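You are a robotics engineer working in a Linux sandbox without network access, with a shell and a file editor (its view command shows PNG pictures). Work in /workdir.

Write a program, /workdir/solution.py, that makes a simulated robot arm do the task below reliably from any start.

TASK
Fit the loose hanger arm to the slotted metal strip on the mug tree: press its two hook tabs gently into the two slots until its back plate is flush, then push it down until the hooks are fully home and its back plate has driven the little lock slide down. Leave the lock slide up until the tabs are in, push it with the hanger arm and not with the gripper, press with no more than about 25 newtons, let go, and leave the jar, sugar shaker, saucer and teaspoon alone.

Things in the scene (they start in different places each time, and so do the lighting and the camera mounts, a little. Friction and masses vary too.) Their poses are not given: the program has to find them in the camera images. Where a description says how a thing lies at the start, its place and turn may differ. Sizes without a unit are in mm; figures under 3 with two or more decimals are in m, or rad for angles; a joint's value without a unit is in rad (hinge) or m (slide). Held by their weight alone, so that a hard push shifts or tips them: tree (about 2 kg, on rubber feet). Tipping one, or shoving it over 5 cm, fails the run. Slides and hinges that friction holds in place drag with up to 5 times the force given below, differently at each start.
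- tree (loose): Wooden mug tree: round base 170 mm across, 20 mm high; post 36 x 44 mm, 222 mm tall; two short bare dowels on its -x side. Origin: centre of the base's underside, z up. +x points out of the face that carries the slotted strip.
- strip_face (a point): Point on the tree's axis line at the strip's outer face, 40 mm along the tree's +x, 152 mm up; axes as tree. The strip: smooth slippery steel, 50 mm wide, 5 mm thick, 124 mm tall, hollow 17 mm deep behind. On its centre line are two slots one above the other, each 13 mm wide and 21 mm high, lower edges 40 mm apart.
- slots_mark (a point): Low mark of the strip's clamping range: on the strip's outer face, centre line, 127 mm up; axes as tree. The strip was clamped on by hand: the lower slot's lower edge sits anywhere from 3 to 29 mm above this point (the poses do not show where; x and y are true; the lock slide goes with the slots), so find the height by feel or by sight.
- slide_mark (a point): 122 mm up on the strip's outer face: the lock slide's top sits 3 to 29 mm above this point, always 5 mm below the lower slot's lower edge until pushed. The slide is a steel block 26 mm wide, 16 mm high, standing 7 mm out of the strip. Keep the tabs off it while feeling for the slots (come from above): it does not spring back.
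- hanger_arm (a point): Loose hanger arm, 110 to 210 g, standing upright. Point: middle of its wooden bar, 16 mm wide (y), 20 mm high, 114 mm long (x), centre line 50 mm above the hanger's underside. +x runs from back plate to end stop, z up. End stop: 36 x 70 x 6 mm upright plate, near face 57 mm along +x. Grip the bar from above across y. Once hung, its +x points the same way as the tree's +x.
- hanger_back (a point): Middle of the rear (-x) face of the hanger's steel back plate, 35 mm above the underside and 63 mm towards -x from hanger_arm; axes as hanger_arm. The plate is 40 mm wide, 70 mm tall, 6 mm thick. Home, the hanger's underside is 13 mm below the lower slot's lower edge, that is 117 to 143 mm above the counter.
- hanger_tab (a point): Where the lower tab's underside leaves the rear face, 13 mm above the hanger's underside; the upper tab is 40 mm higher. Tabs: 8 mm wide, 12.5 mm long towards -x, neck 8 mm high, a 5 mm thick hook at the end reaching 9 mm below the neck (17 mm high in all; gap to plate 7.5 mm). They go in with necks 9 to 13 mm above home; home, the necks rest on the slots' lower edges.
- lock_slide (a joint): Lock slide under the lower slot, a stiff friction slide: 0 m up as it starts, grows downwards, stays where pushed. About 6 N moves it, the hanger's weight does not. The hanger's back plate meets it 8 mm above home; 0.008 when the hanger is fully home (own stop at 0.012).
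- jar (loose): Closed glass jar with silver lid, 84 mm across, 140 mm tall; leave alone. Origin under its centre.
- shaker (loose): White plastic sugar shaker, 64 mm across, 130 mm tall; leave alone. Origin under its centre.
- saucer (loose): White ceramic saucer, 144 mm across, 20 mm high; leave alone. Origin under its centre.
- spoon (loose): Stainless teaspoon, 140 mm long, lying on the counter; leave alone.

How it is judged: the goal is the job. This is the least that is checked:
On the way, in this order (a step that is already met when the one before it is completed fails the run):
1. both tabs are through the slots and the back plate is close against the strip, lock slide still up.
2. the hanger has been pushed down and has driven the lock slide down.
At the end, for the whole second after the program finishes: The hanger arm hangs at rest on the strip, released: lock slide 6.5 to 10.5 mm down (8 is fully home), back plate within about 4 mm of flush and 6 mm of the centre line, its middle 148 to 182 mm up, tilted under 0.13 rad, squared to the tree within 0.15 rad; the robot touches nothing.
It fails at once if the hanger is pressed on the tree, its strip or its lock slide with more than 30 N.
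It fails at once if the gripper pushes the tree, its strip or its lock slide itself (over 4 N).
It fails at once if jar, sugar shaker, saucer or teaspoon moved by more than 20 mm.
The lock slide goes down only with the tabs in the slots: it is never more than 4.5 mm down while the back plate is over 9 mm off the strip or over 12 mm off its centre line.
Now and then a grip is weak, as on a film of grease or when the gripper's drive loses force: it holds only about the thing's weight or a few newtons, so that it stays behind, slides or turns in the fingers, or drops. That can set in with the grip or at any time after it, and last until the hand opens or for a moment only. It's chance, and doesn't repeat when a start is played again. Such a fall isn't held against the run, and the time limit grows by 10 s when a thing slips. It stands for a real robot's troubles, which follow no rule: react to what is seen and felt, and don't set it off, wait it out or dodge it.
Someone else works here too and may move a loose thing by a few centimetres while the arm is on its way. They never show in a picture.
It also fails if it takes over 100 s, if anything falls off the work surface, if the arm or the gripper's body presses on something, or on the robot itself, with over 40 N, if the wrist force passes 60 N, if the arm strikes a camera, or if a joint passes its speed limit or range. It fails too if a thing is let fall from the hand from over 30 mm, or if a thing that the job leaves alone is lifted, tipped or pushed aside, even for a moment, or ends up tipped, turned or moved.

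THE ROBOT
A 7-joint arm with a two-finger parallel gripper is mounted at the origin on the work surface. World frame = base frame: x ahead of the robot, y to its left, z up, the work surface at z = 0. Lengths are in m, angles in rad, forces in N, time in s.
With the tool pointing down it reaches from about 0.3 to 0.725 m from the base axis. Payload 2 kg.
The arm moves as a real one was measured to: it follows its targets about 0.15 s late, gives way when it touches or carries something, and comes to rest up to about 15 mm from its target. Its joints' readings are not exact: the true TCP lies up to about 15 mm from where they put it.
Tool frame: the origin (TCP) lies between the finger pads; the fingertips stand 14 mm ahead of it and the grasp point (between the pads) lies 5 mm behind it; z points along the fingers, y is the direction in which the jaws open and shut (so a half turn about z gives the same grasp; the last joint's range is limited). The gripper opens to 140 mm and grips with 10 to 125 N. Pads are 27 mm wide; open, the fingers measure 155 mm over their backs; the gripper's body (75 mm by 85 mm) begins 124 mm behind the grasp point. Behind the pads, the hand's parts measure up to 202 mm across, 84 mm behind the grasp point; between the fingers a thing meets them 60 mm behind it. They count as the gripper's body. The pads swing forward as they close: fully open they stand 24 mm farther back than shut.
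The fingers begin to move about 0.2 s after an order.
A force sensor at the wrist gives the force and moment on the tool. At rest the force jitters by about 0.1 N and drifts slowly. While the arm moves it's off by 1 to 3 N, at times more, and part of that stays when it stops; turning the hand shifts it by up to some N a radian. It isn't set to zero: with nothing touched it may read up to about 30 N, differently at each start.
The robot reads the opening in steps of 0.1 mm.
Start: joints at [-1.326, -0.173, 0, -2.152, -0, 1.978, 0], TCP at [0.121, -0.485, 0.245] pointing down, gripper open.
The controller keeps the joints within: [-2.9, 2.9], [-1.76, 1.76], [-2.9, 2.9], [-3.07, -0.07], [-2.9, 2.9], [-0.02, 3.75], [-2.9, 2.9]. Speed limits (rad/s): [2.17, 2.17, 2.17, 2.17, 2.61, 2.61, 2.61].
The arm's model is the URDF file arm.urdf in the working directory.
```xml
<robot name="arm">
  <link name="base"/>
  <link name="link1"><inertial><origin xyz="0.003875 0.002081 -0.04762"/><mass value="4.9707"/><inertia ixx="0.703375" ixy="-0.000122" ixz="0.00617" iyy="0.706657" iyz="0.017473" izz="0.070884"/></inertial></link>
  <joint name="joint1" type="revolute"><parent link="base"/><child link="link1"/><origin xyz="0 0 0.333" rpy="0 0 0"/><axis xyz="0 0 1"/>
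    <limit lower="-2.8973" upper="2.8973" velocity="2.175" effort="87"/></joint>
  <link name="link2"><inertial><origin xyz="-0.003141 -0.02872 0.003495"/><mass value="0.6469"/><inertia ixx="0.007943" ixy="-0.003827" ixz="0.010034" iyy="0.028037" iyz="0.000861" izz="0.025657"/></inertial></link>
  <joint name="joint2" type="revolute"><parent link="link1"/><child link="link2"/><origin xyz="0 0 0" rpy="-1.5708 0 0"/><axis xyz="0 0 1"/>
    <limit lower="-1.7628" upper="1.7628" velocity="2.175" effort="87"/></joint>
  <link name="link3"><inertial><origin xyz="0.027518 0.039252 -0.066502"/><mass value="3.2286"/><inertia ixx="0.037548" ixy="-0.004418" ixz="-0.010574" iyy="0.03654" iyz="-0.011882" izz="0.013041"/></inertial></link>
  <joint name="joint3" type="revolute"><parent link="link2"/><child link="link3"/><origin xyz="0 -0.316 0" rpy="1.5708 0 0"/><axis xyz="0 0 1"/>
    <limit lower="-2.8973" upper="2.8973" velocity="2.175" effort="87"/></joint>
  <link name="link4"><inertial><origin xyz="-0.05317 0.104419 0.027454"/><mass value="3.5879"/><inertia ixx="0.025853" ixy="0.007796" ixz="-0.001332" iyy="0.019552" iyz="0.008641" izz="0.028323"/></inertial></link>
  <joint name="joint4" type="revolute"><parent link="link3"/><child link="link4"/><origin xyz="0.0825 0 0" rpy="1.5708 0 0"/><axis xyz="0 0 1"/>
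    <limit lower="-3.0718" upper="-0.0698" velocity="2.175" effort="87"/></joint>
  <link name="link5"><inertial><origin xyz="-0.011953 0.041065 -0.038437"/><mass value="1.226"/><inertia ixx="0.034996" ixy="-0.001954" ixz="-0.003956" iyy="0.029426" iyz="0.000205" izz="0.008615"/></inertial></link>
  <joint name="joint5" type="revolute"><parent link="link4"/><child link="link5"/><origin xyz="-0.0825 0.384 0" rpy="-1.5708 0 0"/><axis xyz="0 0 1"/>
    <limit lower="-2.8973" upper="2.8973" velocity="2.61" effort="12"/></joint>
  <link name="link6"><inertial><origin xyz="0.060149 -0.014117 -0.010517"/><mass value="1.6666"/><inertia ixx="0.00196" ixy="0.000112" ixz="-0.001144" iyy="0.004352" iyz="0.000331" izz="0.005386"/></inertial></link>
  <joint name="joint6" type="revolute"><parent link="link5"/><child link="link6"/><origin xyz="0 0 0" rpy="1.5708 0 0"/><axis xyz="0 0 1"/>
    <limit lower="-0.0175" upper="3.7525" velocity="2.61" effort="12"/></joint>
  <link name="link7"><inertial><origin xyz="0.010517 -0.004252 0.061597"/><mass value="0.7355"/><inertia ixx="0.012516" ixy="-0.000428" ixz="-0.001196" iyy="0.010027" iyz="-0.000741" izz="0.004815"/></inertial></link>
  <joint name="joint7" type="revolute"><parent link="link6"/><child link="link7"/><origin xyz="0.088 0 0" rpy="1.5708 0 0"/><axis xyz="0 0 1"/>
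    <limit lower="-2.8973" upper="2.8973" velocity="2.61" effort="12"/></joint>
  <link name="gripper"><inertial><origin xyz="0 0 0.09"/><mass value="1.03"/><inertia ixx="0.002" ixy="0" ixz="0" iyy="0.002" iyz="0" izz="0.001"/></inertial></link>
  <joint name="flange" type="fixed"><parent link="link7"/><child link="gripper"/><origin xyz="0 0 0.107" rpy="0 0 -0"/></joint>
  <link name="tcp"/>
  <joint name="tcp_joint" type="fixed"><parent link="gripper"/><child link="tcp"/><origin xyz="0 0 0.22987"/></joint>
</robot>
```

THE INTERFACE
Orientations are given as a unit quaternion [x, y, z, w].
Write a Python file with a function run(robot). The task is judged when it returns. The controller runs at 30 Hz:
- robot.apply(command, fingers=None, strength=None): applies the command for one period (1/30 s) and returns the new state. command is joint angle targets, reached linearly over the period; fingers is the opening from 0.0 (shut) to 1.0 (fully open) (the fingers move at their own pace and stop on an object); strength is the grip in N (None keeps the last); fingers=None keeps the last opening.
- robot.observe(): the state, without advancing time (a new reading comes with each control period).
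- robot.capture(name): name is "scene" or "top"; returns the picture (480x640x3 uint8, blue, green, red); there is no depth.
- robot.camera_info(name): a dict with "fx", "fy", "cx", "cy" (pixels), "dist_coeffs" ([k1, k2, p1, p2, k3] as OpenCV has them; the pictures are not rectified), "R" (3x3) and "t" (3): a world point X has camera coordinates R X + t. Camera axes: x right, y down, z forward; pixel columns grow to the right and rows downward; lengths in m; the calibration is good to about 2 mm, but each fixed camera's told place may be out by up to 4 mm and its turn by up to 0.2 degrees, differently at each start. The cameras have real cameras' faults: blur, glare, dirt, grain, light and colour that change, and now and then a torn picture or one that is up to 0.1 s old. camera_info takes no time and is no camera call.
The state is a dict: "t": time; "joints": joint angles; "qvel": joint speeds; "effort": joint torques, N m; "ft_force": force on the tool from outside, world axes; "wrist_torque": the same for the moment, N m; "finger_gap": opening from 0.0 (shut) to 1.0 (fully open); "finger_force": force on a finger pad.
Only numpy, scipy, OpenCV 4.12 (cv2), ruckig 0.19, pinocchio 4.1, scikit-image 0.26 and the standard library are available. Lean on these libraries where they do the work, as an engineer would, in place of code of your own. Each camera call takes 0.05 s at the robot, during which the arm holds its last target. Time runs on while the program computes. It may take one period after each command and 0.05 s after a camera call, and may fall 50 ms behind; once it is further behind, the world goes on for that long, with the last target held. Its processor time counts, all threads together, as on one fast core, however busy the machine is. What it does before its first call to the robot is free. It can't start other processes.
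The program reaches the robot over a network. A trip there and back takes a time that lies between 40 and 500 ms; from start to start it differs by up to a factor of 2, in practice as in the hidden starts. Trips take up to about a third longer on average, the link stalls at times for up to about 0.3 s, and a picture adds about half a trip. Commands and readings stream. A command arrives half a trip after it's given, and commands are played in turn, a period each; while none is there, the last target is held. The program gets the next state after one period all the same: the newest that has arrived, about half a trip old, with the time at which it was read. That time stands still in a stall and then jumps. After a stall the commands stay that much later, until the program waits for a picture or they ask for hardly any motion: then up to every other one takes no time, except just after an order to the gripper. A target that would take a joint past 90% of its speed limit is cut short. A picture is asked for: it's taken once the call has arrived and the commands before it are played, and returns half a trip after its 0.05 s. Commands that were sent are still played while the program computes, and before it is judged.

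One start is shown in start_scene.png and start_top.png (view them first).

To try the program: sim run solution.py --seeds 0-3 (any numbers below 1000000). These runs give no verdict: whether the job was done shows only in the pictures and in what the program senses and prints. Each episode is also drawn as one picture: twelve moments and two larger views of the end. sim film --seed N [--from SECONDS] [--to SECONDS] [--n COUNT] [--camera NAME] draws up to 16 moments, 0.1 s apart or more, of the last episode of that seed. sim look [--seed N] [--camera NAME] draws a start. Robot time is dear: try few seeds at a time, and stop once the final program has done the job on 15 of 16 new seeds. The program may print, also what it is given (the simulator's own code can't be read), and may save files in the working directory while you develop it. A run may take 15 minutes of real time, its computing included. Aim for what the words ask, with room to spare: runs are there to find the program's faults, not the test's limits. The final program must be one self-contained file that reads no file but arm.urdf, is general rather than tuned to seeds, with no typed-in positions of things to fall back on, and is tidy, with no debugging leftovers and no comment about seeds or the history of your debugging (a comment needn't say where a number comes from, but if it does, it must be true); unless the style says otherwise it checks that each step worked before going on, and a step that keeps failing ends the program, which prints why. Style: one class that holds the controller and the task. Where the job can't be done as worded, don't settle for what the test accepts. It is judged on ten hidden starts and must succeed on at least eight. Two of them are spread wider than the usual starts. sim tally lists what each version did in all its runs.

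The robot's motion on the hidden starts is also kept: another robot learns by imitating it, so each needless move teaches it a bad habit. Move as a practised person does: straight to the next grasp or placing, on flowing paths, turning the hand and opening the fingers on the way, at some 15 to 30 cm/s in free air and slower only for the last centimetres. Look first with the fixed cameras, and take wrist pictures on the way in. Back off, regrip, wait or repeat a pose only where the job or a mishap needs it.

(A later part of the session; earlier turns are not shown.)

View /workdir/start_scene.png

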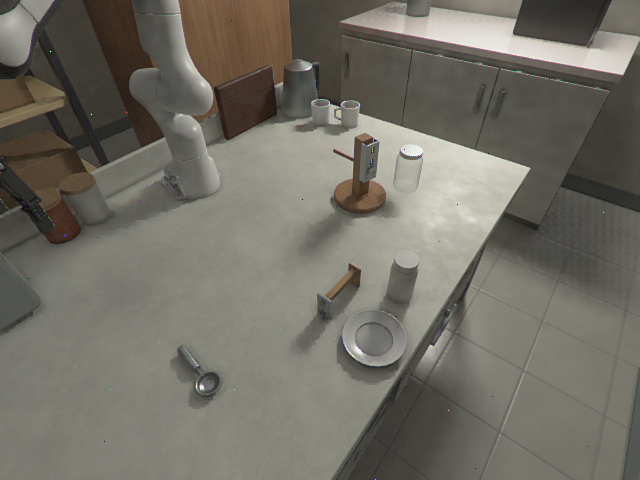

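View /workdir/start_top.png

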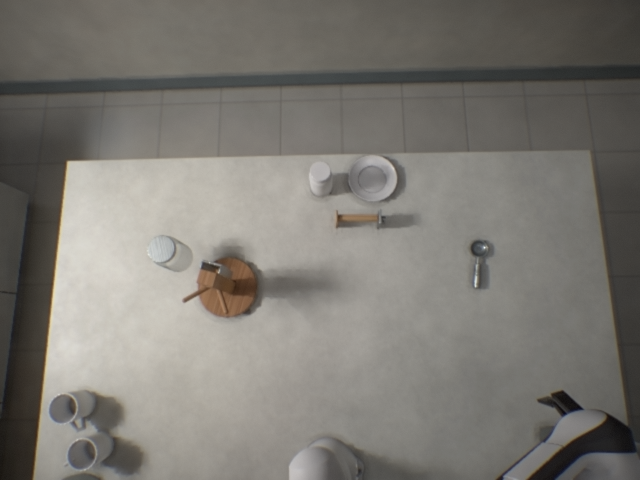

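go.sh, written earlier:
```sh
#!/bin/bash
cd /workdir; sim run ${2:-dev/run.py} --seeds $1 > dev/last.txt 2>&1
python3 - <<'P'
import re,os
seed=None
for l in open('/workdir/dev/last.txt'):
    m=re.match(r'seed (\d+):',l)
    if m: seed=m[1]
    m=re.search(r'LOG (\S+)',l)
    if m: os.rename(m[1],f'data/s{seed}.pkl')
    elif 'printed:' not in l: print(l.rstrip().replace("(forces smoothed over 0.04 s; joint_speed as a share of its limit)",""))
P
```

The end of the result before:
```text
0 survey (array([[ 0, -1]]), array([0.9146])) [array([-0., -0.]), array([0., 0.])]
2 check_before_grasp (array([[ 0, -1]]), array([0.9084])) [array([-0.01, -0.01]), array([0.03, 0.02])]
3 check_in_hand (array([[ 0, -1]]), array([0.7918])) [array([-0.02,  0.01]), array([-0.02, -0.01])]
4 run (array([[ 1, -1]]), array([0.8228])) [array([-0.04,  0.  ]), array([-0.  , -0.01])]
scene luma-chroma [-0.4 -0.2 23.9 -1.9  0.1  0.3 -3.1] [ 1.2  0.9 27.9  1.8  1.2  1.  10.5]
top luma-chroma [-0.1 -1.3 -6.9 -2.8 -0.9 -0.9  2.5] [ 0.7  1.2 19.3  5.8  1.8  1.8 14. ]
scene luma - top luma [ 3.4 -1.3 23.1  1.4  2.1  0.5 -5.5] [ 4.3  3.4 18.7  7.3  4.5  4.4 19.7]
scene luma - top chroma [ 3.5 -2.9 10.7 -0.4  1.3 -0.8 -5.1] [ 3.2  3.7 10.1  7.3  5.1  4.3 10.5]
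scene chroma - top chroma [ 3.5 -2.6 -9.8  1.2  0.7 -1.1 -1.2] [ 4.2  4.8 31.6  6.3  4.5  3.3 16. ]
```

```bash
cd /workdir; cat > dev/t7.py <<'EOF'
import sys,json; sys.path.insert(0,'/workdir/dev')
from an import *
res=json.load(open('dev/res.json'))
def maps(im):
    sm=np.log(cv2.GaussianBlur(im.astype(np.float32),(0,0),1.)+8); out=[]
    for a in(sm[...,1]-sm[...,0],sm[...,2]-sm[...,1]):
        small=cv2.resize(np.clip(a*400+128,0,255).astype(np.uint8),None,fx=.25,fy=.25,interpolation=cv2.INTER_AREA)
        out.append(a-(cv2.resize(cv2.medianBlur(small,41).astype(np.float32),a.shape[::-1])-128)/400)
    return out
R=[]
for s in range(26):
    info=json.load(open('data/g%03d_info.json'%s)); row=[]
    for k,c in enumerate(('scene','top')):
        v=S.make_view(info[c],cv2.imread('data/g%03d_%s0.png'%(s,c))); m=maps(v['image'])
        for b in(S.tree_bodies(v,res[str(s)][k]),S.standing_bodies(v,res[str(s)][2+k])):
            k_=S.paint(S.draw(v,b,(0,0,640,480)),S.shades_named(b,'wood'))>.95; k_=cv2.erode(k_.astype(np.uint8),np.ones((3,3)))>0; row+=[np.median(x[k_]) for x in m]
    R.append(row)
print(np.mean(R,0),np.std(R,0))
ims=[cv2.imread('data/g%03d_scene0.png'%s) for s in(0,22,14,5)]+[p['im'] for p in load(7)['pics'][3:5]]
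sheet([cv2.resize(np.clip((lambda m:m[0]-.8*m[1])(maps(im))*900+60,0,255).astype(np.uint8)[130:360,160:460],None,fx=2,fy=2) for im in ims],3)
EOF
OMP_NUM_THREADS=1 python3 dev/t7.py
```

View /workdir/pics/z.png

```text
[0.1588 0.218  0.1732 0.1404 0.2288 0.2812 0.1781 0.1465] [0.0484 0.0387 0.0346 0.0196 0.0441 0.0326 0.037  0.0296]
```

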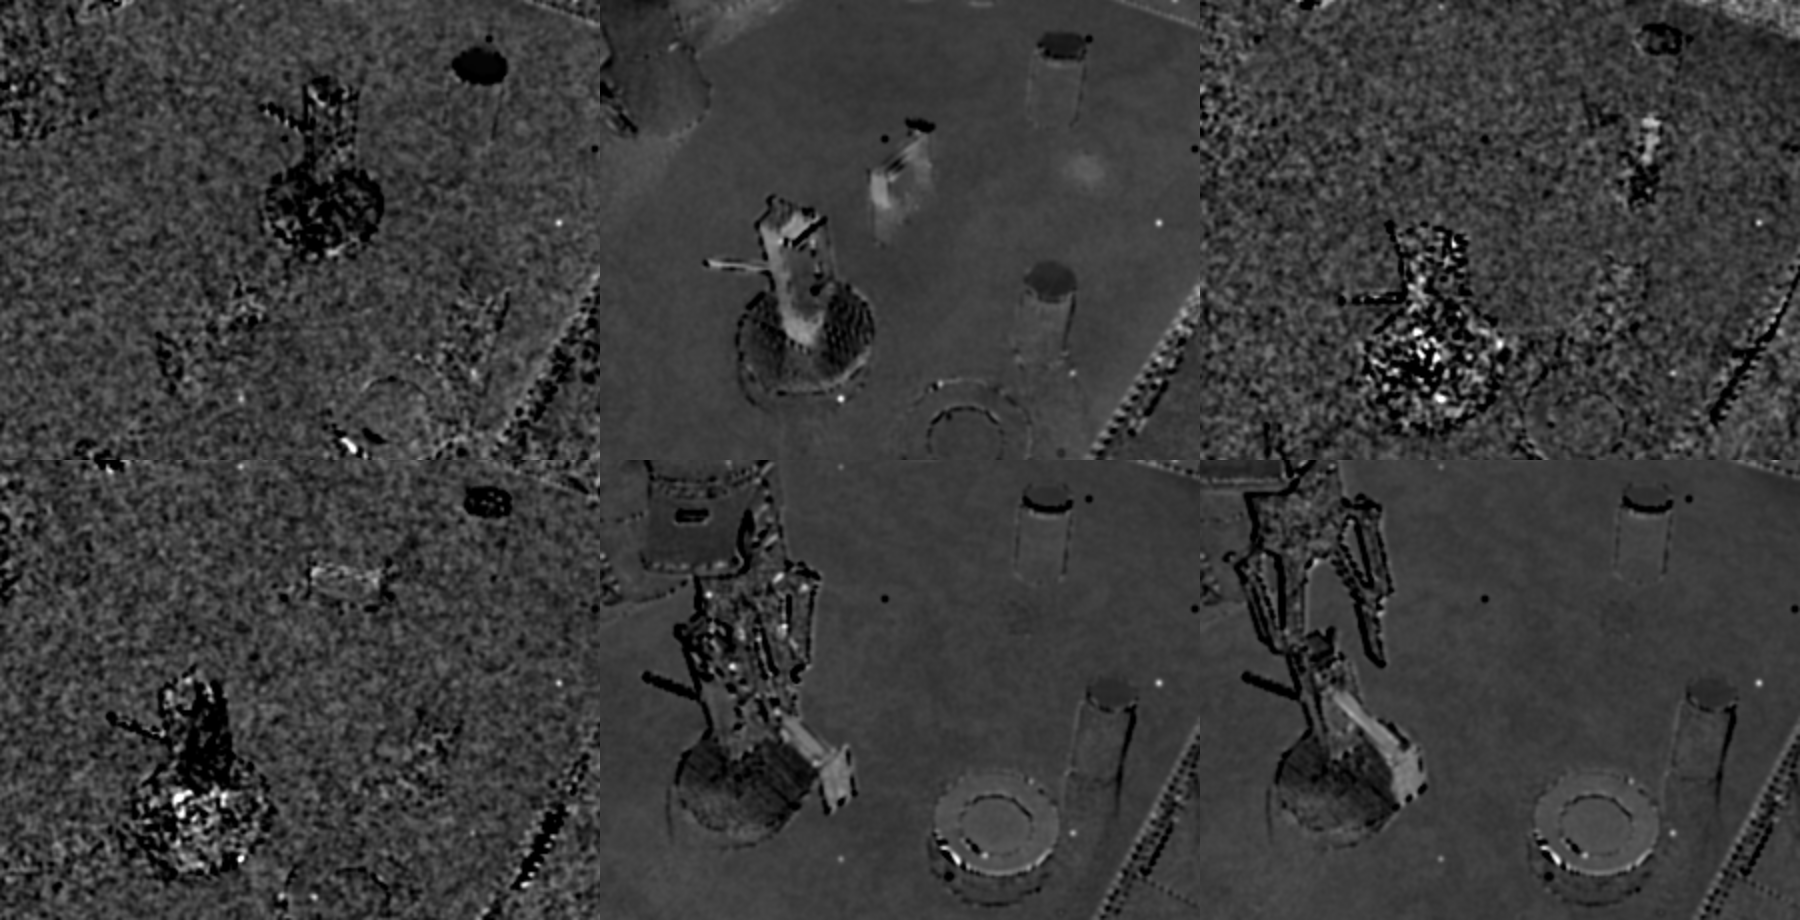

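```bash
cd /workdir; python3 - <<'EOF'
s=open('solution.py').read()
def rep(a,b,n=1):
    global s
    assert s.count(a)>=1,a
    s=s.replace(a,b)
i=s.index('    # ------------------------------------------------------------ finding things')
s=s[:i]+'''    # ------------------------------------------------------------ finding things

    def survey(self):
        """Find the tree and the standing hanger with both cameras."""
        for _ in range(TRIES):
            views = [self.look("scene"), self.look("top")]
            guess = np.r_[spot_tree(views), 0, np.mean(SLOT_RANGE)]
            found, score = match_upright(views, tree_bodies, guess, np.arange(-12, 12) * np.pi / 12, 6, [(), ()])
            if score < GOOD_MATCH:
                continue
            top_tree = fit_tree(views[1], found[1], 0.01)
            self.tree = fit_tree(views[0], np.r_[found[0][:2], top_tree[2], guess[3]], 0.015)
            self.tree[2] += 0.4 * wrap(top_tree[2] - self.tree[2])
            trees = [tree_bodies(views[0], self.tree), tree_bodies(views[1], top_tree)]
            guess = spot_bar(views, trees, BAR_HEIGHT + 0.005)
            turns = np.add.outer([0, np.pi], [-0.1, 0, 0.1]).ravel()
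            found, seen = match_upright(views, standing_bodies, guess, turns, 6, trees)
            print('survey', self.tree, round(score, 2), found[0], round(seen, 2))
            if seen < GOOD_MATCH:
                continue
            from_top = fit_standing(views[1], found[1], lambda body: far_to_near(views[1], body, trees[1]))
            from_top[:2] += self.tree[:2] - top_tree[:2]
            self.hanger = fit_standing(views[0], from_top, lambda body: far_to_near(views[0], body, trees[0]))
            self.hanger[2] += 0.5 * wrap(from_top[2] - self.hanger[2])
            return
        raise RuntimeError("the cameras don't show the tree and the hanger standing on the counter")

    def check_tree(self, view, cover):
        """Follow the tree if it has been moved."""
        (tree,), score = match_upright([view], tree_bodies, self.tree, [0], 24, [cover])
        print('tree check', tree - self.tree, round(score, 2))
        if score > FAIR_MATCH and np.linalg.norm(tree[:2] - self.tree[:2]) > 0.0055:
            (tree,), _ = match_upright([view], tree_bodies, tree, np.linspace(-0.45, 0.45, 7), 4, [cover])
            tree = fit_tree(view, tree, 0.0005, ignored(cover))
            if np.linalg.norm(tree[:2] - self.tree[:2]) > 0.003:
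                print("The tree has been moved.", tree - self.tree)
                self.tree = tree

    def check_before_grasp(self):
        """With the open hand over the hanger, see where the hand really is and whether things were moved.

        Returns False if the hanger should be in sight and isn't.
        """
        view, read, finger = self.look(), self.tool(), finger_shape(self.gap())
        (pixels,), (score,) = match(view, "finger", [hand_bodies(view, read, finger)], 13)
        start = shift_for(view, read[:3, 3], pixels, AXES) * (score > FAIR_MATCH)
        hand = hand_bodies(view, nudged(read, start), finger)
        self.check_tree(view, hand)
        trees = tree_bodies(view, self.tree)

        def scene(shift, body):
            return far_to_near(view, body + hand_bodies(view, nudged(read, shift), finger), trees)

        cover = hand[-2:] + trees
        (hanger,), seen = match_upright([view], standing_bodies, self.hanger, np.linspace(-0.6, 0.6, 9), 24, [cover])
        change = hanger - self.hanger
        print('pregrasp', round(score, 2), change, round(seen, 2))
        if seen < FAIR_MATCH and share_in_sight(view, standing_bodies(view, self.hanger), cover) > 0.5:
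            return False
        if seen > FAIR_MATCH and (np.linalg.norm(change[:2]) > 0.006 or abs(change[2]) > 0.1):
            self.hanger = fit_standing(view, hanger, lambda body: scene(start, body))
            print("moved", self.hanger - hanger + change)
        body = standing_bodies(view, self.hanger)
        shift, _ = fit(view, lambda p: scene(p, body), start, [0.005] * 3, [MM] * 3, [1, 0, 0],
                       window(view, hand[:2], 6), np.zeros(3))
        self.bias = shift @ pose(yaw=azimuth(read[:3, 3]))[:3, :3]
        print('bias', self.bias * 1e3)
        return True

    def check_in_hand(self):
        """See where the held hanger is. Returns False if it has slipped in the fingers."""
        view, read, finger = self.look(), self.tool(), finger_shape(BAR_WIDTH)
        tool = nudged(read, self.bias_at(read))
        axes = (tool @ np.linalg.inv(self.grip))[:3, :3].T

        def poses(p):
            """Tool and hanger from the shift and turn of both, and the hanger's slide (x, z) and pitch in the hand."""
            T = nudged(tool, p[:3], p[3:6])
            return T, nudged(T, p[6:8] @ axes[::2], p[8] * axes[1]) @ np.linalg.inv(self.grip)

        def bodies(p):
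            T, H = poses(p)
            return hand_bodies(view, T, finger, [(HANGER, H)])

        start = np.zeros(9)
        (pixels,), (score,) = match(view, "finger", [bodies(start)], 6)
        start[:3] = shift_for(view, tool[:3, 3], pixels, AXES) * (score > FAIR_MATCH)
        self.check_tree(view, bodies(start))
        trees = tree_bodies(view, self.tree)
        pitches = np.arange(-8, 9) * 0.12
        candidates = [[(HANGER, poses(np.r_[start[:8], pitch])[1])] for pitch in pitches]
        cover = bodies(start)[2:] + trees
        shifts, scores = match(view, "wood", candidates, 8, cover)
        _, (in_place,) = match(view, "wood", [bodies(start)[1:2]], 2, cover)
        best = scores.argmax()
        print('inhand coarse', start[:3] * 1e3, round(score, 2), pitches[best], shifts[best], scores[best].round(2), round(in_place, 2))
        if scores[best] > max(in_place + 0.1, FAIR_MATCH):
            start[6:] = *axes[::2] @ shift_for(view, tool[:3, 3], shifts[best], axes[::2]), pitches[best]
        p, covariance = fit(view, lambda p: trees + bodies(p), start,
                            [0.004, 0.004, 0.004, 0.01, 0.01, 0.015, 0.008, 0.008, 0.1],
                            [MM, MM, MM, 0.015, 0.015, 0.015, MM, MM, 0.02], [2, 1, 1, 0, 0],
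                            window(view, bodies(start)[:3], 7), np.r_[np.zeros(6), start[6:]])
        print('inhand', (p * 1e3).round(1), (np.sqrt(np.diag(covariance)) * 1e3).round(1))
        if np.linalg.norm(p[6:8]) > 0.008 or abs(p[8]) > 0.08:
            self.grip = relative(poses(p * [1, 1, 1, 0, 0, 0, 1, 1, min(1, 0.3 / abs(p[8]))])[1], nudged(tool, p[:3]))
            return False

        sight = np.r_[tool[:3, 3] - view["eye"], np.zeros(6)]
        covariance = covariance + np.outer(sight, sight) * (0.004 / np.linalg.norm(sight)) ** 2
        rows = np.eye(9)
        for row, spread in ((rows[2] + rows[7], 0.002), (rows[8], 0.01)):
            p, covariance = condition(p, covariance, row, 0, spread)
        H = poses(p)[1]
        self.held = relative(H, read)
        slopes = np.array([carry(poses(p + row * 1e-4)[1], TAB_POINT) - carry(H, TAB_POINT) for row in rows]) / 1e-4
        slopes = slopes @ strip_pose(self.tree)[:3, :3]
        self.doubt = slopes.T @ covariance @ slopes + AXES * MM ** 2
        return True

    def check_hung(self):
        """How far above home the released hanger is seen, or None if it isn't on the strip."""
        view, read = self.look(), self.tool()
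        hand = hand_bodies(view, nudged(read, self.bias_at(read)), finger_shape(self.gap()))
        trees = tree_bodies(view, self.tree)

        def hanging(p):
            return [(HANGER, self.entry((-TAB_LENGTH, p[0], p[1] - ENTRY_ABOVE_HOME)) @ pose(yaw=p[2], pitch=p[3]))]

        start = np.array([0, 0.003, 0, 0.02])
        _, (seen,) = match(view, "wood", [hanging(start)], 3, hand + trees)
        p, _ = fit(view, lambda p: trees + hanging(p) + ignored(hand), start, [0.002, 0.006, 0.03, 0.03],
                   [MM, MM, 0.02, 0.02], [2, 1, 1, 0, 0], window(view, hanging(start), 9))
        sight = share_in_sight(view, hanging(p), hand + trees)
        print('hung', p * 1e3, round(seen, 2), round(sight, 2))
        return None if seen < 0.4 and sight > 0.4 else p[1] + BACK * p[3]

    # ------------------------------------------------------------ picking up and carrying

    def entry(self, offset):
        """The hanger's pose with its tabs' tips at (gap, aside, up) from the middle of the slots' mouths."""
        return strip_pose(self.tree) @ pose(np.add(offset, (BACK + TAB_LENGTH, 0, HOME_ABOVE_SLOT + ENTRY_ABOVE_HOME)))

    def hover(self):
        return self.entry((HOVER_GAP, 0, max(CRUISE_HEIGHT - self.entry((0, 0, 0))[2, 3], 0.012)))

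    def choose_grip(self):
        """Grip near the back plate, leaning back as far as the reach to the tree needs, the way round that works."""
        above = nudged(standing(self.hanger), (0, 0, CRUISE_HEIGHT - BAR_HEIGHT))
        grip = min((pose(GRIP_POINT, 0, -tilt, np.pi) for tilt in np.linspace(0, 0.35, 15)),
                   key=lambda grip: max(stretch(self.hover() @ grip), stretch(above @ grip) - 0.02, 0.66))
        turned = grip @ pose(yaw=np.pi)
        if (abs(self.wrist_angle(standing(self.hanger) @ grip)) > WRIST_RANGE
                and abs(self.wrist_angle(self.hover() @ turned)) < WRIST_RANGE - 0.08):
            return turned
        return grip

    def grasp_pose(self, grip, above=0.):
        """The tool's pose, as read, for a grip. A turn beyond the wrist's range is left to the closing pads."""
        T = standing(self.hanger) @ grip
        T = nudged(T, above * AXES[2] - self.bias_at(T))
        wrist = self.wrist_angle(T)
        return nudged(T, 0, AXES[2] * (wrist - np.clip(wrist, -WRIST_RANGE, WRIST_RANGE)))

    def open(self):
        self.weight = 0.
        self.hold(1.2, lambda: self.gap() > 0.7 * OPENING * STROKE, fingers=OPENING, free=AXES)

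    def close(self):
        """Close the fingers, once more if the grip is weak. Returns whether it is firm."""
        for attempt in range(2):
            if attempt:
                print("The grip is weak; gripping again.")
                self.open()
            self.hold(1.2, lambda: self.firm() or self.gap() < 0.004, fingers=0., free=AXES)
            self.hold(0.1, free=AXES)
            if self.firm() or not self.holding():
                break
        return self.firm()

    def pick(self):
        grip = self.choose_grip()
        self.follow(self.route(self.grasp_pose(grip, 0.065), HAND_POINTS), fingers=OPENING)
        self.hold(0.1)
        if not (self.check_before_grasp() or self.check_before_grasp()):
            print("The hanger isn't where it was.")
            self.stand_back()
            self.survey()
            return False
        self.tare()
        if not self.move(self.grasp_pose(grip, 0.06), self.grasp_pose(grip), radius=0.015, speed=0.15,
                         stop=lambda: self.force()[2] > 7):
            print("The fingers met something on the way down.")
        elif self.close():
            read = self.tool()
            miss = carry(np.linalg.inv(standing(self.hanger)), read[:3, 3] + self.bias_at(read)) - GRIP_POINT
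            self.grip = nudged(grip, miss * [1, 0, 1])
            self.weight = HANGER_WEIGHT
            return True
        else:
            print("The fingers didn't get hold of the bar.")
        self.open()
        self.move(self.grasp_pose(grip, 0.065), speed=0.2)
        return False

    def outline(self):
        return np.vstack([HAND_POINTS, carry(np.linalg.inv(self.grip), HANGER_POINTS)])

    def bring(self):
        """Carry the hanger to just in front of the slots and look at it there."""
        goal = self.hover() @ self.grip
        path = self.route(nudged(goal, -self.bias_at(goal)), self.outline())
        if not self.follow(path, stop=lambda: not self.firm() or np.linalg.norm(self.force()) > BUMP_FORCE):
            print("The carry was disturbed.")
            return False
        self.hold(0.1)
        if not self.check_in_hand():
            print("The hanger has slipped in the fingers.")
            return False
        return True

    def put_back(self):
        """Stand the hanger where it was picked up, if it is still in the hand, and open the hand."""
        if self.holding():
            above = self.grasp_pose(self.grip, 0.035)
            if self.target[2, 3] > above[2, 3] + 0.005:
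                self.follow(self.route(above, self.outline()), end_speed=0.04, stop=lambda: not self.holding())
        if self.holding():
            self.move(self.grasp_pose(self.grip, -0.002), speed=0.05,
                      stop=lambda: self.force()[2] > 5 or not self.holding())
        self.open()
        if self.target[2, 3] < BAR_HEIGHT + 0.05:
            self.move(nudged(self.target, (0, 0, BAR_HEIGHT + 0.065 - self.target[2, 3])), speed=0.2)

    def stand_back(self):
        """Take the arm out of the cameras' way."""
        self.follow(self.route(self.rest, HAND_POINTS), fingers=OPENING)
        self.hold(0.1)

    # ------------------------------------------------------------ fitting

    def offset(self):
        """The tabs' measured (gap, aside, up)."""
        return carry(relative(self.entry((0, 0, 0)), self.tool() @ np.linalg.inv(self.held)), TAB_POINT) - TAB_POINT

    def felt(self):
        """The force on the hanger, in the strip's axes."""
        return self.force() @ strip_pose(self.tree)[:3, :3]

    def yielding(self):
        """The velocity along the strip that gives way to what is felt."""
        felt = self.felt()[1:]
        return 0.003 * (felt - np.clip(felt, -0.7, 0.7))

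    def press(self, aim, velocity, lean=1., free=1):
        """One period of pressing gently on the strip while moving along it. `aim` is updated in place."""
        axes = strip_pose(self.tree)[:3, :3].T
        miss = self.felt()[0] - PRESS_FORCE
        if not self.stale:
            aim += DT * np.r_[np.clip(0.005 * (miss - np.clip(miss, -0.6, 0.6)), -0.02, 0.02), velocity]
        self.step(self.entry(aim) @ self.held, free=axes[:free], lean=-lean * PRESS_FORCE * axes[0])

    def touch(self, spot):
        """Lay the tabs on the strip at (aside, up). Returns the gap at which it was felt, or None."""
        aim = np.r_[0.003 + np.sqrt(self.doubt[0, 0]), spot]
        self.move(self.entry(aim + (0.008, 0, 0)) @ self.held, self.entry(aim) @ self.held, speed=0.08,
                  end_speed=0.017, stop=lambda: self.felt()[0] > PRESS_FORCE)
        while aim[0] > -0.025 and self.firm():
            if self.felt()[0] > 1.6:
                return self.offset()[0]
            self.press(aim, (0, 0), lean=0.)
        return None

    def slide(self, aim, end):
        """Slide the tabs along the strip to `end`. Returns whether they dropped into the slots."""
        arrived = 0
        for _ in range(round(5 / DT)):
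            felt, way = self.felt(), end - aim[1:]
            if self.offset()[0] < -0.002:
                return True
            arrived += np.linalg.norm(way) < 0.1 * MM
            if felt[2] > 4 or arrived > 0.6 / DT or not self.firm():
                break
            speed = 0.009 * np.clip(2 * felt[0] / PRESS_FORCE, 0.2, 1)
            self.press(aim, way * min(speed / max(np.linalg.norm(way), 1e-6), 1 / DT))
        return False

    def enter(self, aim):
        """Press the tabs through the slots. Returns whether the plate stopped a tab's length in."""
        aim[1:] = self.offset()[1:]
        gaps = deque([0.], 4)
        for _ in range(round(3 / DT)):
            self.press(aim, self.yielding(), free=3)
            gaps.append(self.offset()[0])
            if gaps[-1] < -TAB_LENGTH - 0.004:
                break
            if gaps[-1] < 0.002 - TAB_LENGTH and np.ptp(gaps) < 0.4 * MM and self.felt()[0] > PRESS_FORCE / 2:
                return True
        return False

    def insert(self):
        """Get the tabs through the slots and the plate flush. Returns the aim at that point, or None."""
        for attempt, (aside, height) in enumerate(SEARCH):
            self.tare()
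            slant = np.array([self.doubt[1, 2] / (self.doubt[2, 2] + (1.5 * MM) ** 2), 1])
            gap = self.touch((aside, 0) + height * slant)
            print('touch', gap and gap * 1e3, np.sqrt(np.diag(self.doubt)) * 1e3, slant)
            if gap is not None and gap > -0.008 - attempt * 0.002:
                shift, _ = condition(np.zeros(3), self.doubt, AXES[0], -gap, MM)
                self.held = pose((gap, *-shift[1:])) @ self.held
                aim = self.offset()
                middle = np.array([aside, 0])
                found = self.slide(aim, middle + (middle - aim[1:]) * 0.0045 / max(aim[2], 0.0045))
                print('slide', found, shift * 1e3, self.offset() * 1e3)
                if found and self.enter(aim):
                    print('enter', self.offset() * 1e3)
                    return aim
            print("The tabs didn't go in.")
            self.move(self.entry((0.004, *self.offset()[1:])) @ self.held, self.entry((0.02, 0, 0.012)) @ self.held,
                      radius=0.005, speed=0.06)
            self.hold(0.1)
            if not (self.firm() and self.check_in_hand()):
                break
        return None

    def push_home(self, aim):
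        """Push down until the force rises at the end of the slide's travel. Returns whether that was felt."""
        start = top = self.offset()[2]
        drag, waited = PUSH_LIMIT, 0
        for _ in range(round(6 / DT)):
            push, height = self.felt()[2], self.offset()[2]
            if push < 3 and drag == PUSH_LIMIT:
                top = height
            travel = top - height
            if 0.002 < travel < 0.006:
                drag = push
            limit = min(drag + 7, PUSH_LIMIT)
            waited += push > limit - 1.5
            if travel > SLIDE_TRAVEL + 0.003 or start - height > ENTRY_ABOVE_HOME + 0.006 or not self.firm():
                break
            if travel > SLIDE_TRAVEL - MM and (push > drag + 4 or waited > 0.3 / DT):
                print('push', round(push, 1), 'drag', round(drag, 1), 'top', top * 1e3, self.offset() * 1e3)
                return True
            if waited > 1.2 / DT:
                break
            self.press(aim, (self.yielding()[0], -np.clip(0.0018 * (limit - push), -0.02, 0.02)), free=3)
        print('push failed', round(push, 1), 'drag', round(drag, 1), 'top', top * 1e3, self.offset() * 1e3)
        return False

    def release(self):
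        """Take the force off, let go and draw the fingers off the bar."""
        self.trim[:] = 0
        self.move(self.tool(), speed=0.1, free=AXES)
        self.open()
        self.move(nudged(self.target, -0.075 * self.target[:3, 2]), speed=0.2)

    def seat(self, aim):
        """Push the hanger home and let go, gripping it anew if needed. Returns False if it came off the strip."""
        for attempt in range(TRIES):
            grasp = self.offset()
            felt_home = self.push_home(aim)
            self.release()
            height = self.check_hung()
            if height is None:
                print("The hanger isn't on the strip.")
                return False
            if height < (0.004 if felt_home else 0.0012 + attempt * MM):
                return True
            print(f"The hanger is {height / MM:.0f} mm short of home; gripping it again.")
            aim = np.r_[-TAB_LENGTH, grasp[1], min(height, SLIDE_TRAVEL) - ENTRY_ABOVE_HOME]
            self.move(self.entry(aim) @ self.held, speed=0.15)
            self.hold(0.2)
            self.tare()
            if not self.close():
                raise RuntimeError("can't get hold of the hanger on the strip")
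        raise RuntimeError("the hanger won't go home with the force allowed")

    def probe(self, aim):
        pass

    def run(self):
        self.survey()
        for _ in range(2 * TRIES):
            if not self.pick():
                continue
            aim = self.insert() if self.bring() else None
            if aim is None:
                self.put_back()
            elif self.probe(aim) or self.seat(aim):
                print("The hanger is home.")
                return
        raise RuntimeError("the hanger couldn't be brought into the slots")


def run(robot):
    try:
        HangerFitter(robot).run()
    except RuntimeError as reason:
        print(f"Giving up: {reason}.")
'''
rep("value, spread):\n    \"\"\"Update a Gaussian estimate with row @ p = value; also returns the surprise in standard deviations.\"\"\"","value, spread):\n    \"\"\"Update a Gaussian estimate p with the measurement row @ p = value.\"\"\"")
rep('''    variance = row @ covariance @ row + spread ** 2
    gain, miss = covariance @ row / variance, value - row @ mean
    return mean + gain * miss, covariance - np.outer(gain, row @ covariance), abs(miss) / np.sqrt(variance)''','''    gain = covariance @ row / (row @ covariance @ row + spread ** 2)
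    return mean + gain * (value - row @ mean), covariance - np.outer(gain, row @ covariance)''')
rep("BACK = 0.063","BAR_WIDTH = 0.016\nBACK = 0.063")
rep("PUSH_LIMIT = 23.\n","""PUSH_LIMIT = 24.5
BUMP_FORCE = 12.
TRIES = 3
SEARCH = MM * np.array([(0, 7), (3, 10), (-3, 10), (0, 13), (6, 11), (-6, 11)])  # (aside, height) of each pass
""")
rep("FINE = 4\n","FINE = 4\nGOOD_MATCH = 0.65\nFAIR_MATCH = 0.55\n")
rep("CELL = 0.004\n",'''def share_in_sight(view, bodies, cover):
    """The share of the bodies' wood that the cover doesn't overlap in the picture."""
    roi = window(view, bodies, 4)
    wood = shades_named(bodies, "wood")[draw(view, bodies, roi)]
    return wood[draw(view, cover, roi) == 0].sum() / max(wood.sum(), 1)


CELL = 0.004
''')
rep('''        self.forces.append(self.state["ft_force"])
        self.sent.extend''','''        self.forces.extend([self.state["ft_force"]] * 2)
        self.sent.extend''')
rep('''deque([self.state["ft_force"]], 5)''','''deque([self.state["ft_force"]] * 2, 2)''')
rep("(self.forces[-1] + self.forces[-2]) / 2 - self.zero","np.mean(self.forces, 0) - self.zero")
rep("        self.target = self.forward(self.q)\n","        self.target = self.rest = self.forward(self.q)\n")
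open('solution.py','w').write(s)
EOF
cat > dev/probe.py <<'EOF'
import sys; sys.path.insert(0,'/workdir/dev')
import run as R, numpy as np
S=R.S
class P(S.HangerFitter):
    def probe(s,aim):
        ys=[]; y0=aim[1]
        for sg in(1,-1):
            for _ in range(70):
                s.press(aim,(sg*.012,s.yielding()[1]),free=3)
                if s.felt()[1]*sg<-3.5: break
            ys.append(s.offset()[1]); aim[1]=ys[-1]
        aim[1]=np.mean(ys)
        for _ in range(15): s.press(aim,(0,0),free=3)
        print('PROBE',np.array(ys)*1e3,'mid',round(np.mean(ys)*1e3,1))
def run(robot): R.run(robot,P)
EOF
dev/go.sh 1-4 dev/probe.py
```

```text
seed 1: ran (19.62 s, 0.96 s of it while the program computed)
  peaks : {'wrist_N': 16.04, 'joint_speed': 0.54}
    survey [ 0.5484 -0.1473  0.4187  0.1322] 0.92 [0.5643 0.0905 0.5236] 0.94
    tree check [-0.002   0.0024  0.      0.    ] 0.93
    pregrasp 0.96 [0. 0. 0.] 0.93
    bias [2.9101 1.8742 0.8956]
    tree check [-0.002   0.0024  0.      0.    ] 0.92
    inhand coarse [2.5647 3.4453 1.6016] 0.83 0.0 [ 1 -1] 0.87 0.86
    inhand [ 1.6  4.9 -1.7  6.6 -3.7  2.4  2.2  3.   7.8] [0.4 0.5 0.8 5.4 4.9 4.7 0.3 0.5 6.1]
    touch -0.48499559571102413 [1.041  1.9749 1.9325] [-0.4597  1.    ]
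    slide True [ 0.2522 -0.096   0.0934] [-2.8868 -2.0493 -0.3451]
    enter [-12.5286  -1.4354   0.0054]
    PROBE [ 2.6679 -3.0965] mid -0.2
    push 16.6 drag 12.6 top -2.2949335827393833 [-12.4473  -1.4809 -11.4499]
    hung [  0.6166  -4.2696 -12.9496  41.2869] 0.9 0.98
    The hanger is home.
seed 2: ran (23.15 s, 1.13 s of it while the program computed)
  peaks : {'wrist_N': 17.09, 'joint_speed': 0.6}; upsets: ['hanger was moved 19 mm at 4.7 s']
    survey [ 0.5189  0.0973 -0.3632  0.1482] 0.94 [ 0.6419 -0.1217  1.8453] 0.96
    tree check [-0.0025  0.0034  0.      0.    ] 0.53
    pregrasp 0.88 [ 0.0163 -0.0097  0.    ] 0.95
    moved [ 0.0168 -0.0082 -0.0082]
    bias [-3.03   11.5834 -4.431 ]
    tree check [0. 0. 0. 0.] 0.94
    inhand coarse [1.0874 2.4281 1.9065] 0.77 0.0 [0 2] 0.89 0.89
    inhand [-3.   7.9 -5.   3.   1.6 23.   0.9 -3.1  1. ] [0.6 0.9 1.  5.7 5.2 4.9 0.6 0.7 8.3]
    touch -4.102615625795155 [1.8393 1.6647 1.9035] [-0.3253  1.    ]
    slide True [ 3.1666 -1.754   2.1928] [-2.1563  1.1928 -2.4324]
    enter [-12.0104  -0.0603  -1.4465]
    PROBE [ 3.4327 -1.8178] mid 0.8
    push 17.6 drag 12.9 top -6.238678738285312 [-12.0777  -0.4718 -15.2456]
    hung [-2.6275 -0.8674  5.9752 47.0854] 0.94 0.82
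    The hanger is home.
seed 3: stopped at 100.01 s: out of time (100.01 s, 4.68 s of it while the program computed)
  peaks : {'wrist_N': 10.13, 'joint_speed': 0.44}; upsets: ['hanger was moved 25 mm at 3.7 s']
    survey [ 0.5266 -0.1202  0.0771  0.1429] 0.92 [0.4312 0.1318 2.5435] 0.93
    tree check [0. 0. 0. 0.] 0.9
    pregrasp 0.87 [-0.0174  0.0225  0.    ] 0.93
    moved [-0.0147  0.0221  0.0004]
    bias [-1.0196  5.9972 -3.1435]
    tree check [0. 0. 0. 0.] 0.9
    inhand coarse [0.7908 2.4424 1.4652] 0.81 0.0 [2 1] 0.83 0.83
    inhand [ -0.3   7.8  -4.5  -0.6 -22.6  18.1   2.5  -2.5  28.5] [0.8 0.9 1.1 5.2 5.8 5.2 0.5 0.7 7.7]
    touch -2.586684309518708 [1.3268 1.7513 1.9662] [-0.3708  1.    ]
    slide False [ 1.6496 -1.0962  1.2932] [-0.1172  2.0239 -4.2678]
    The tabs didn't go in.
    tree check [0. 0. 0. 0.] 0.9
    inhand coarse [-0.1273  3.7525  2.944 ] 0.79 0.0 [1 2] 0.84 0.84
    inhand [  1.8   4.6  -0.9  -0.4 -24.1  22.    1.5  -2.4  32.4] [0.7 0.7 1.1 4.9 5.6 5.1 0.4 0.7 7.5]
    touch -2.8805542881944897 [1.3613 1.7337 1.9569] [-0.363  1.   ]
    slide False [ 1.871  -1.2118  1.4725] [-0.0097  4.8166 -4.376 ]
    The tabs didn't go in.
    tree check [0. 0. 0. 0.] 0.9
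    inhand coarse [-0.1282  3.7594  2.9475] 0.78 0.0 [2 2] 0.84 0.84
    inhand [  0.3   6.4  -2.8  -0.1 -19.8  21.4   2.3  -2.3  28.7] [0.7 0.7 1.  5.  5.8 5.1 0.5 0.7 7.6]
    touch -2.9801572577470017 [1.3615 1.724  1.968 ] [-0.3582  1.    ]
    slide False [ 1.9359 -1.2369  1.5113] [-0.1421 -1.0362 -4.4939]
    The tabs didn't go in.
    tree check [0. 0. 0. 0.] 0.9
    inhand coarse [-0.1281  3.7558  2.9447] 0.78 0.0 [1 2] 0.83 0.83
    inhand [  2.1   4.2  -0.1   0.1 -24.5  23.4   1.4  -2.9  32.2] [0.7 0.8 1.1 4.9 5.5 5.2 0.4 0.6 7.4]
    touch -2.9987530824390762 [1.3621 1.7377 1.9583] [-0.3613  1.    ]
    slide False [ 1.9485 -1.247   1.5212] [-0.0279  1.8186 -4.3446]
    The tabs didn't go in.
    tree check [0. 0. 0. 0.] 0.9
    inhand coarse [-0.1267  3.7604  2.9525] 0.79 0.0 [1 2] 0.84 0.84
    inhand [  0.4   5.3  -2.   -3.3 -20.5  19.6   2.5  -2.1  29.6] [0.8 0.8 1.1 5.1 5.7 5.1 0.5 0.6 7.6]
    touch -3.019761326507442 [1.3607 1.747  1.9616] [-0.3669  1.    ]
    slide False [ 1.9607 -1.2706  1.5411] [ 0.0142  7.7705 -4.3925]
    The tabs didn't go in.
    tree check [0. 0. 0. 0.] 0.9
    inhand coarse [-0.1289  3.7586  2.945 ] 0.78 0.0 [1 2] 0.84 0.84
    inhand [  0.3   6.2  -2.9   1.8 -20.1  23.4   2.1  -2.5  30. ] [0.7 0.8 1.1 5.1 5.6 5.1 0.4 0.7 7.5]
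    touch -3.129652885543524 [1.36   1.7506 1.9687] [-0.3661  1.    ]
    slide False [ 2.0314 -1.3191  1.5918] [-0.0337 -4.2161 -4.5786]
    The tabs didn't go in.
    tree check [0. 0. 0. 0.] 0.9
    inhand coarse [-0.1272  3.7571  2.9481] 0.77 0.0 [1 2] 0.82 0.82
    inhand [  1.4   5.1  -1.6   0.5 -25.   22.9   1.6  -2.3  36.6] [0.7 0.7 0.9 4.8 5.4 5.  0.4 0.6 7.1]
    tree check [0. 0. 0. 0.] 0.9
    pregrasp 0.89 [-0.0025 -0.0018  0.    ] 0.92
    bias [-0.5278  4.4586 -3.5589]
    tree check [0. 0. 0. 0.] 0.9
    inhand coarse [1.5829 4.8924 2.933 ] 0.82 0.0 [0 1] 0.84 0.84
    inhand [  0.1   8.1  -2.8   1.7 -15.6  13.9   0.6  -2.1  22.6] [0.7 0.8 1.1 5.2 6.  4.8 0.4 0.6 7.1]
    touch -2.5792674303651006 [1.3281 1.7412 1.9644] [-0.3704  1.    ]
    slide False [ 1.6461 -1.099   1.2989] [-0.1655  2.3989 -4.4559]
    The tabs didn't go in.
    tree check [0. 0. 0. 0.] 0.9
    inhand coarse [1.5613 5.0533 2.9031] 0.78 0.0 [0 2] 0.86 0.86
    inhand [  1.9   5.1   1.   -0.6 -20.6  22.8  -0.2  -3.   28. ] [0.7 0.8 1.  4.9 5.5 5.1 0.4 0.7 7.1]
    touch -2.746502740441095 [1.3566 1.7352 1.9764] [-0.3537  1.    ]
    slide False [ 1.7796 -1.1405  1.3976] [ 0.0364  4.82   -4.325 ]
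    The tabs didn't go in.
    tree check [0. 0. 0. 0.] 0.9
    inhand coarse [0.6499 6.2906 4.392 ] 0.8 0.0 [0 2] 0.86 0.86
    inhand [  0.7   7.   -0.7  -1.9 -21.4  25.7  -0.1  -3.8  29.9] [0.7 0.8 1.  4.7 5.5 5.1 0.4 0.7 7.1]
    touch -2.904618120687985 [1.3567 1.7234 1.9695] [-0.357  1.   ]
    slide False [ 1.8821 -1.1991  1.4774] [-0.3459 -0.928  -5.1326]
    The tabs didn't go in.
    tree check [0. 0. 0. 0.] 0.9
    inhand coarse [1.5636 5.0545 2.907 ] 0.78 0.0 [0 1] 0.87 0.87
    inhand [  0.1   7.1  -1.8  -1.  -20.5  26.    0.4  -2.7  34.7] [0.7 0.8 1.  5.  5.6 5.  0.4 0.6 7.6]
    touch -3.069042279080017 [1.3584 1.7383 1.9644] [-0.3612  1.    ]
    slide False [ 1.9904 -1.2742  1.5723] [-0.1013  1.8593 -4.4318]
    The tabs didn't go in.
    tree check [0. 0. 0. 0.] 0.9
    inhand coarse [1.5633 5.0551 2.9064] 0.8 0.0 [0 1] 0.87 0.87
    inhand [  0.1   6.8  -1.6  -2.  -17.4  23.4   0.4  -2.7  27.6] [0.6 0.7 1.  4.8 5.7 5.  0.4 0.6 7.1]
    touch -2.997615887097571 [1.3552 1.7223 1.9611] [-0.3573  1.    ]
    slide False [ 1.9408 -1.2492  1.528 ] [-0.0034  7.7291 -4.462 ]
    The tabs didn't go in.
    tree check [0. 0. 0. 0.] 0.9
    inhand coarse [1.5605 5.0543 2.9016] 0.79 0.0 [0 1] 0.86 0.86
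    inhand [  0.6   6.5  -1.   -2.3 -19.2  24.9   0.2  -2.4  31.6] [0.7 0.8 1.1 5.  5.8 5.6 0.5 0.7 8. ]
    touch -3.1532380011764087 [1.3641 1.7476 1.9568] [-0.3626  1.    ]
    slide False [ 2.051  -1.3062  1.598 ] [-0.0858 -4.0783 -4.5736]
    The tabs didn't go in.
    tree check [0. 0. 0. 0.] 0.9
    inhand coarse [1.5647 5.0544 2.9087] 0.78 0.0 [0 1] 0.86 0.86
    inhand [  0.6   6.3  -0.8  -1.6 -18.3  21.7   0.3  -2.5  28.2] [0.7 0.8 1.1 4.9 5.8 5.4 0.5 0.6 7.6]
    tree check [0. 0. 0. 0.] 0.9
    pregrasp 0.9 [-0.0025 -0.0018  0.    ] 0.91
    bias [-1.2701  5.898  -3.6832]
    tree check [0. 0. 0. 0.] 0.9
    inhand coarse [-0.0966  3.6417  2.9307] 0.82 0.0 [1 2] 0.84 0.83
    inhand [  0.5   7.1  -2.7   4.3 -19.4  17.    0.9  -2.8  29. ] [0.6 0.7 1.  5.5 6.  5.2 0.5 0.7 8.1]
seed 4: ran (19.67 s, 0.81 s of it while the program computed)
  peaks : {'wrist_N': 16.17, 'joint_speed': 0.47}
    survey [ 0.4578  0.2454 -0.3851  0.145 ] 0.92 [ 0.586  -0.0861  0.3491] 0.92
    tree check [-0.0029  0.0042  0.      0.    ] 0.92
    pregrasp 0.87 [0. 0. 0.] 0.91
    bias [0.1656 5.8616 4.9688]
    tree check [-0.0029  0.0042  0.      0.    ] 0.93
    inhand coarse [-4.0505  0.9069  4.0968] 0.8 0.0 [1 1] 0.87 0.87
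    inhand [-4.9  4.6 -4.2 -6.8 -2.2 24.4  2.2  4.8 19.4] [0.6 1.  0.9 6.4 5.2 5.5 0.6 0.7 8.6]
    touch -2.3605984780211697 [2.0503 1.8488 1.8465] [-0.3799  1.    ]
    slide True [ 1.907  -1.1478  1.1814] [-3.0794  0.6288  1.6923]
    enter [-11.7375   0.2981   0.8838]
    PROBE [ 2.4365 -2.8661] mid -0.2
    push 16.9 drag 12.8 top -1.8322844793389816 [-11.88    -1.1363 -11.1862]
    hung [ 1.6152 -2.6735 -0.9767 29.6854] 0.89 0.86
    The hanger is home.
seed 1 drawn, picture: /workdir/pics/film_34_1.png
seed 2 drawn, picture: /workdir/pics/film_34_2.png
seed 3 drawn, picture: /workdir/pics/film_34_3.png
seed 4 drawn, picture: /workdir/pics/film_34_4.png
4 run
```

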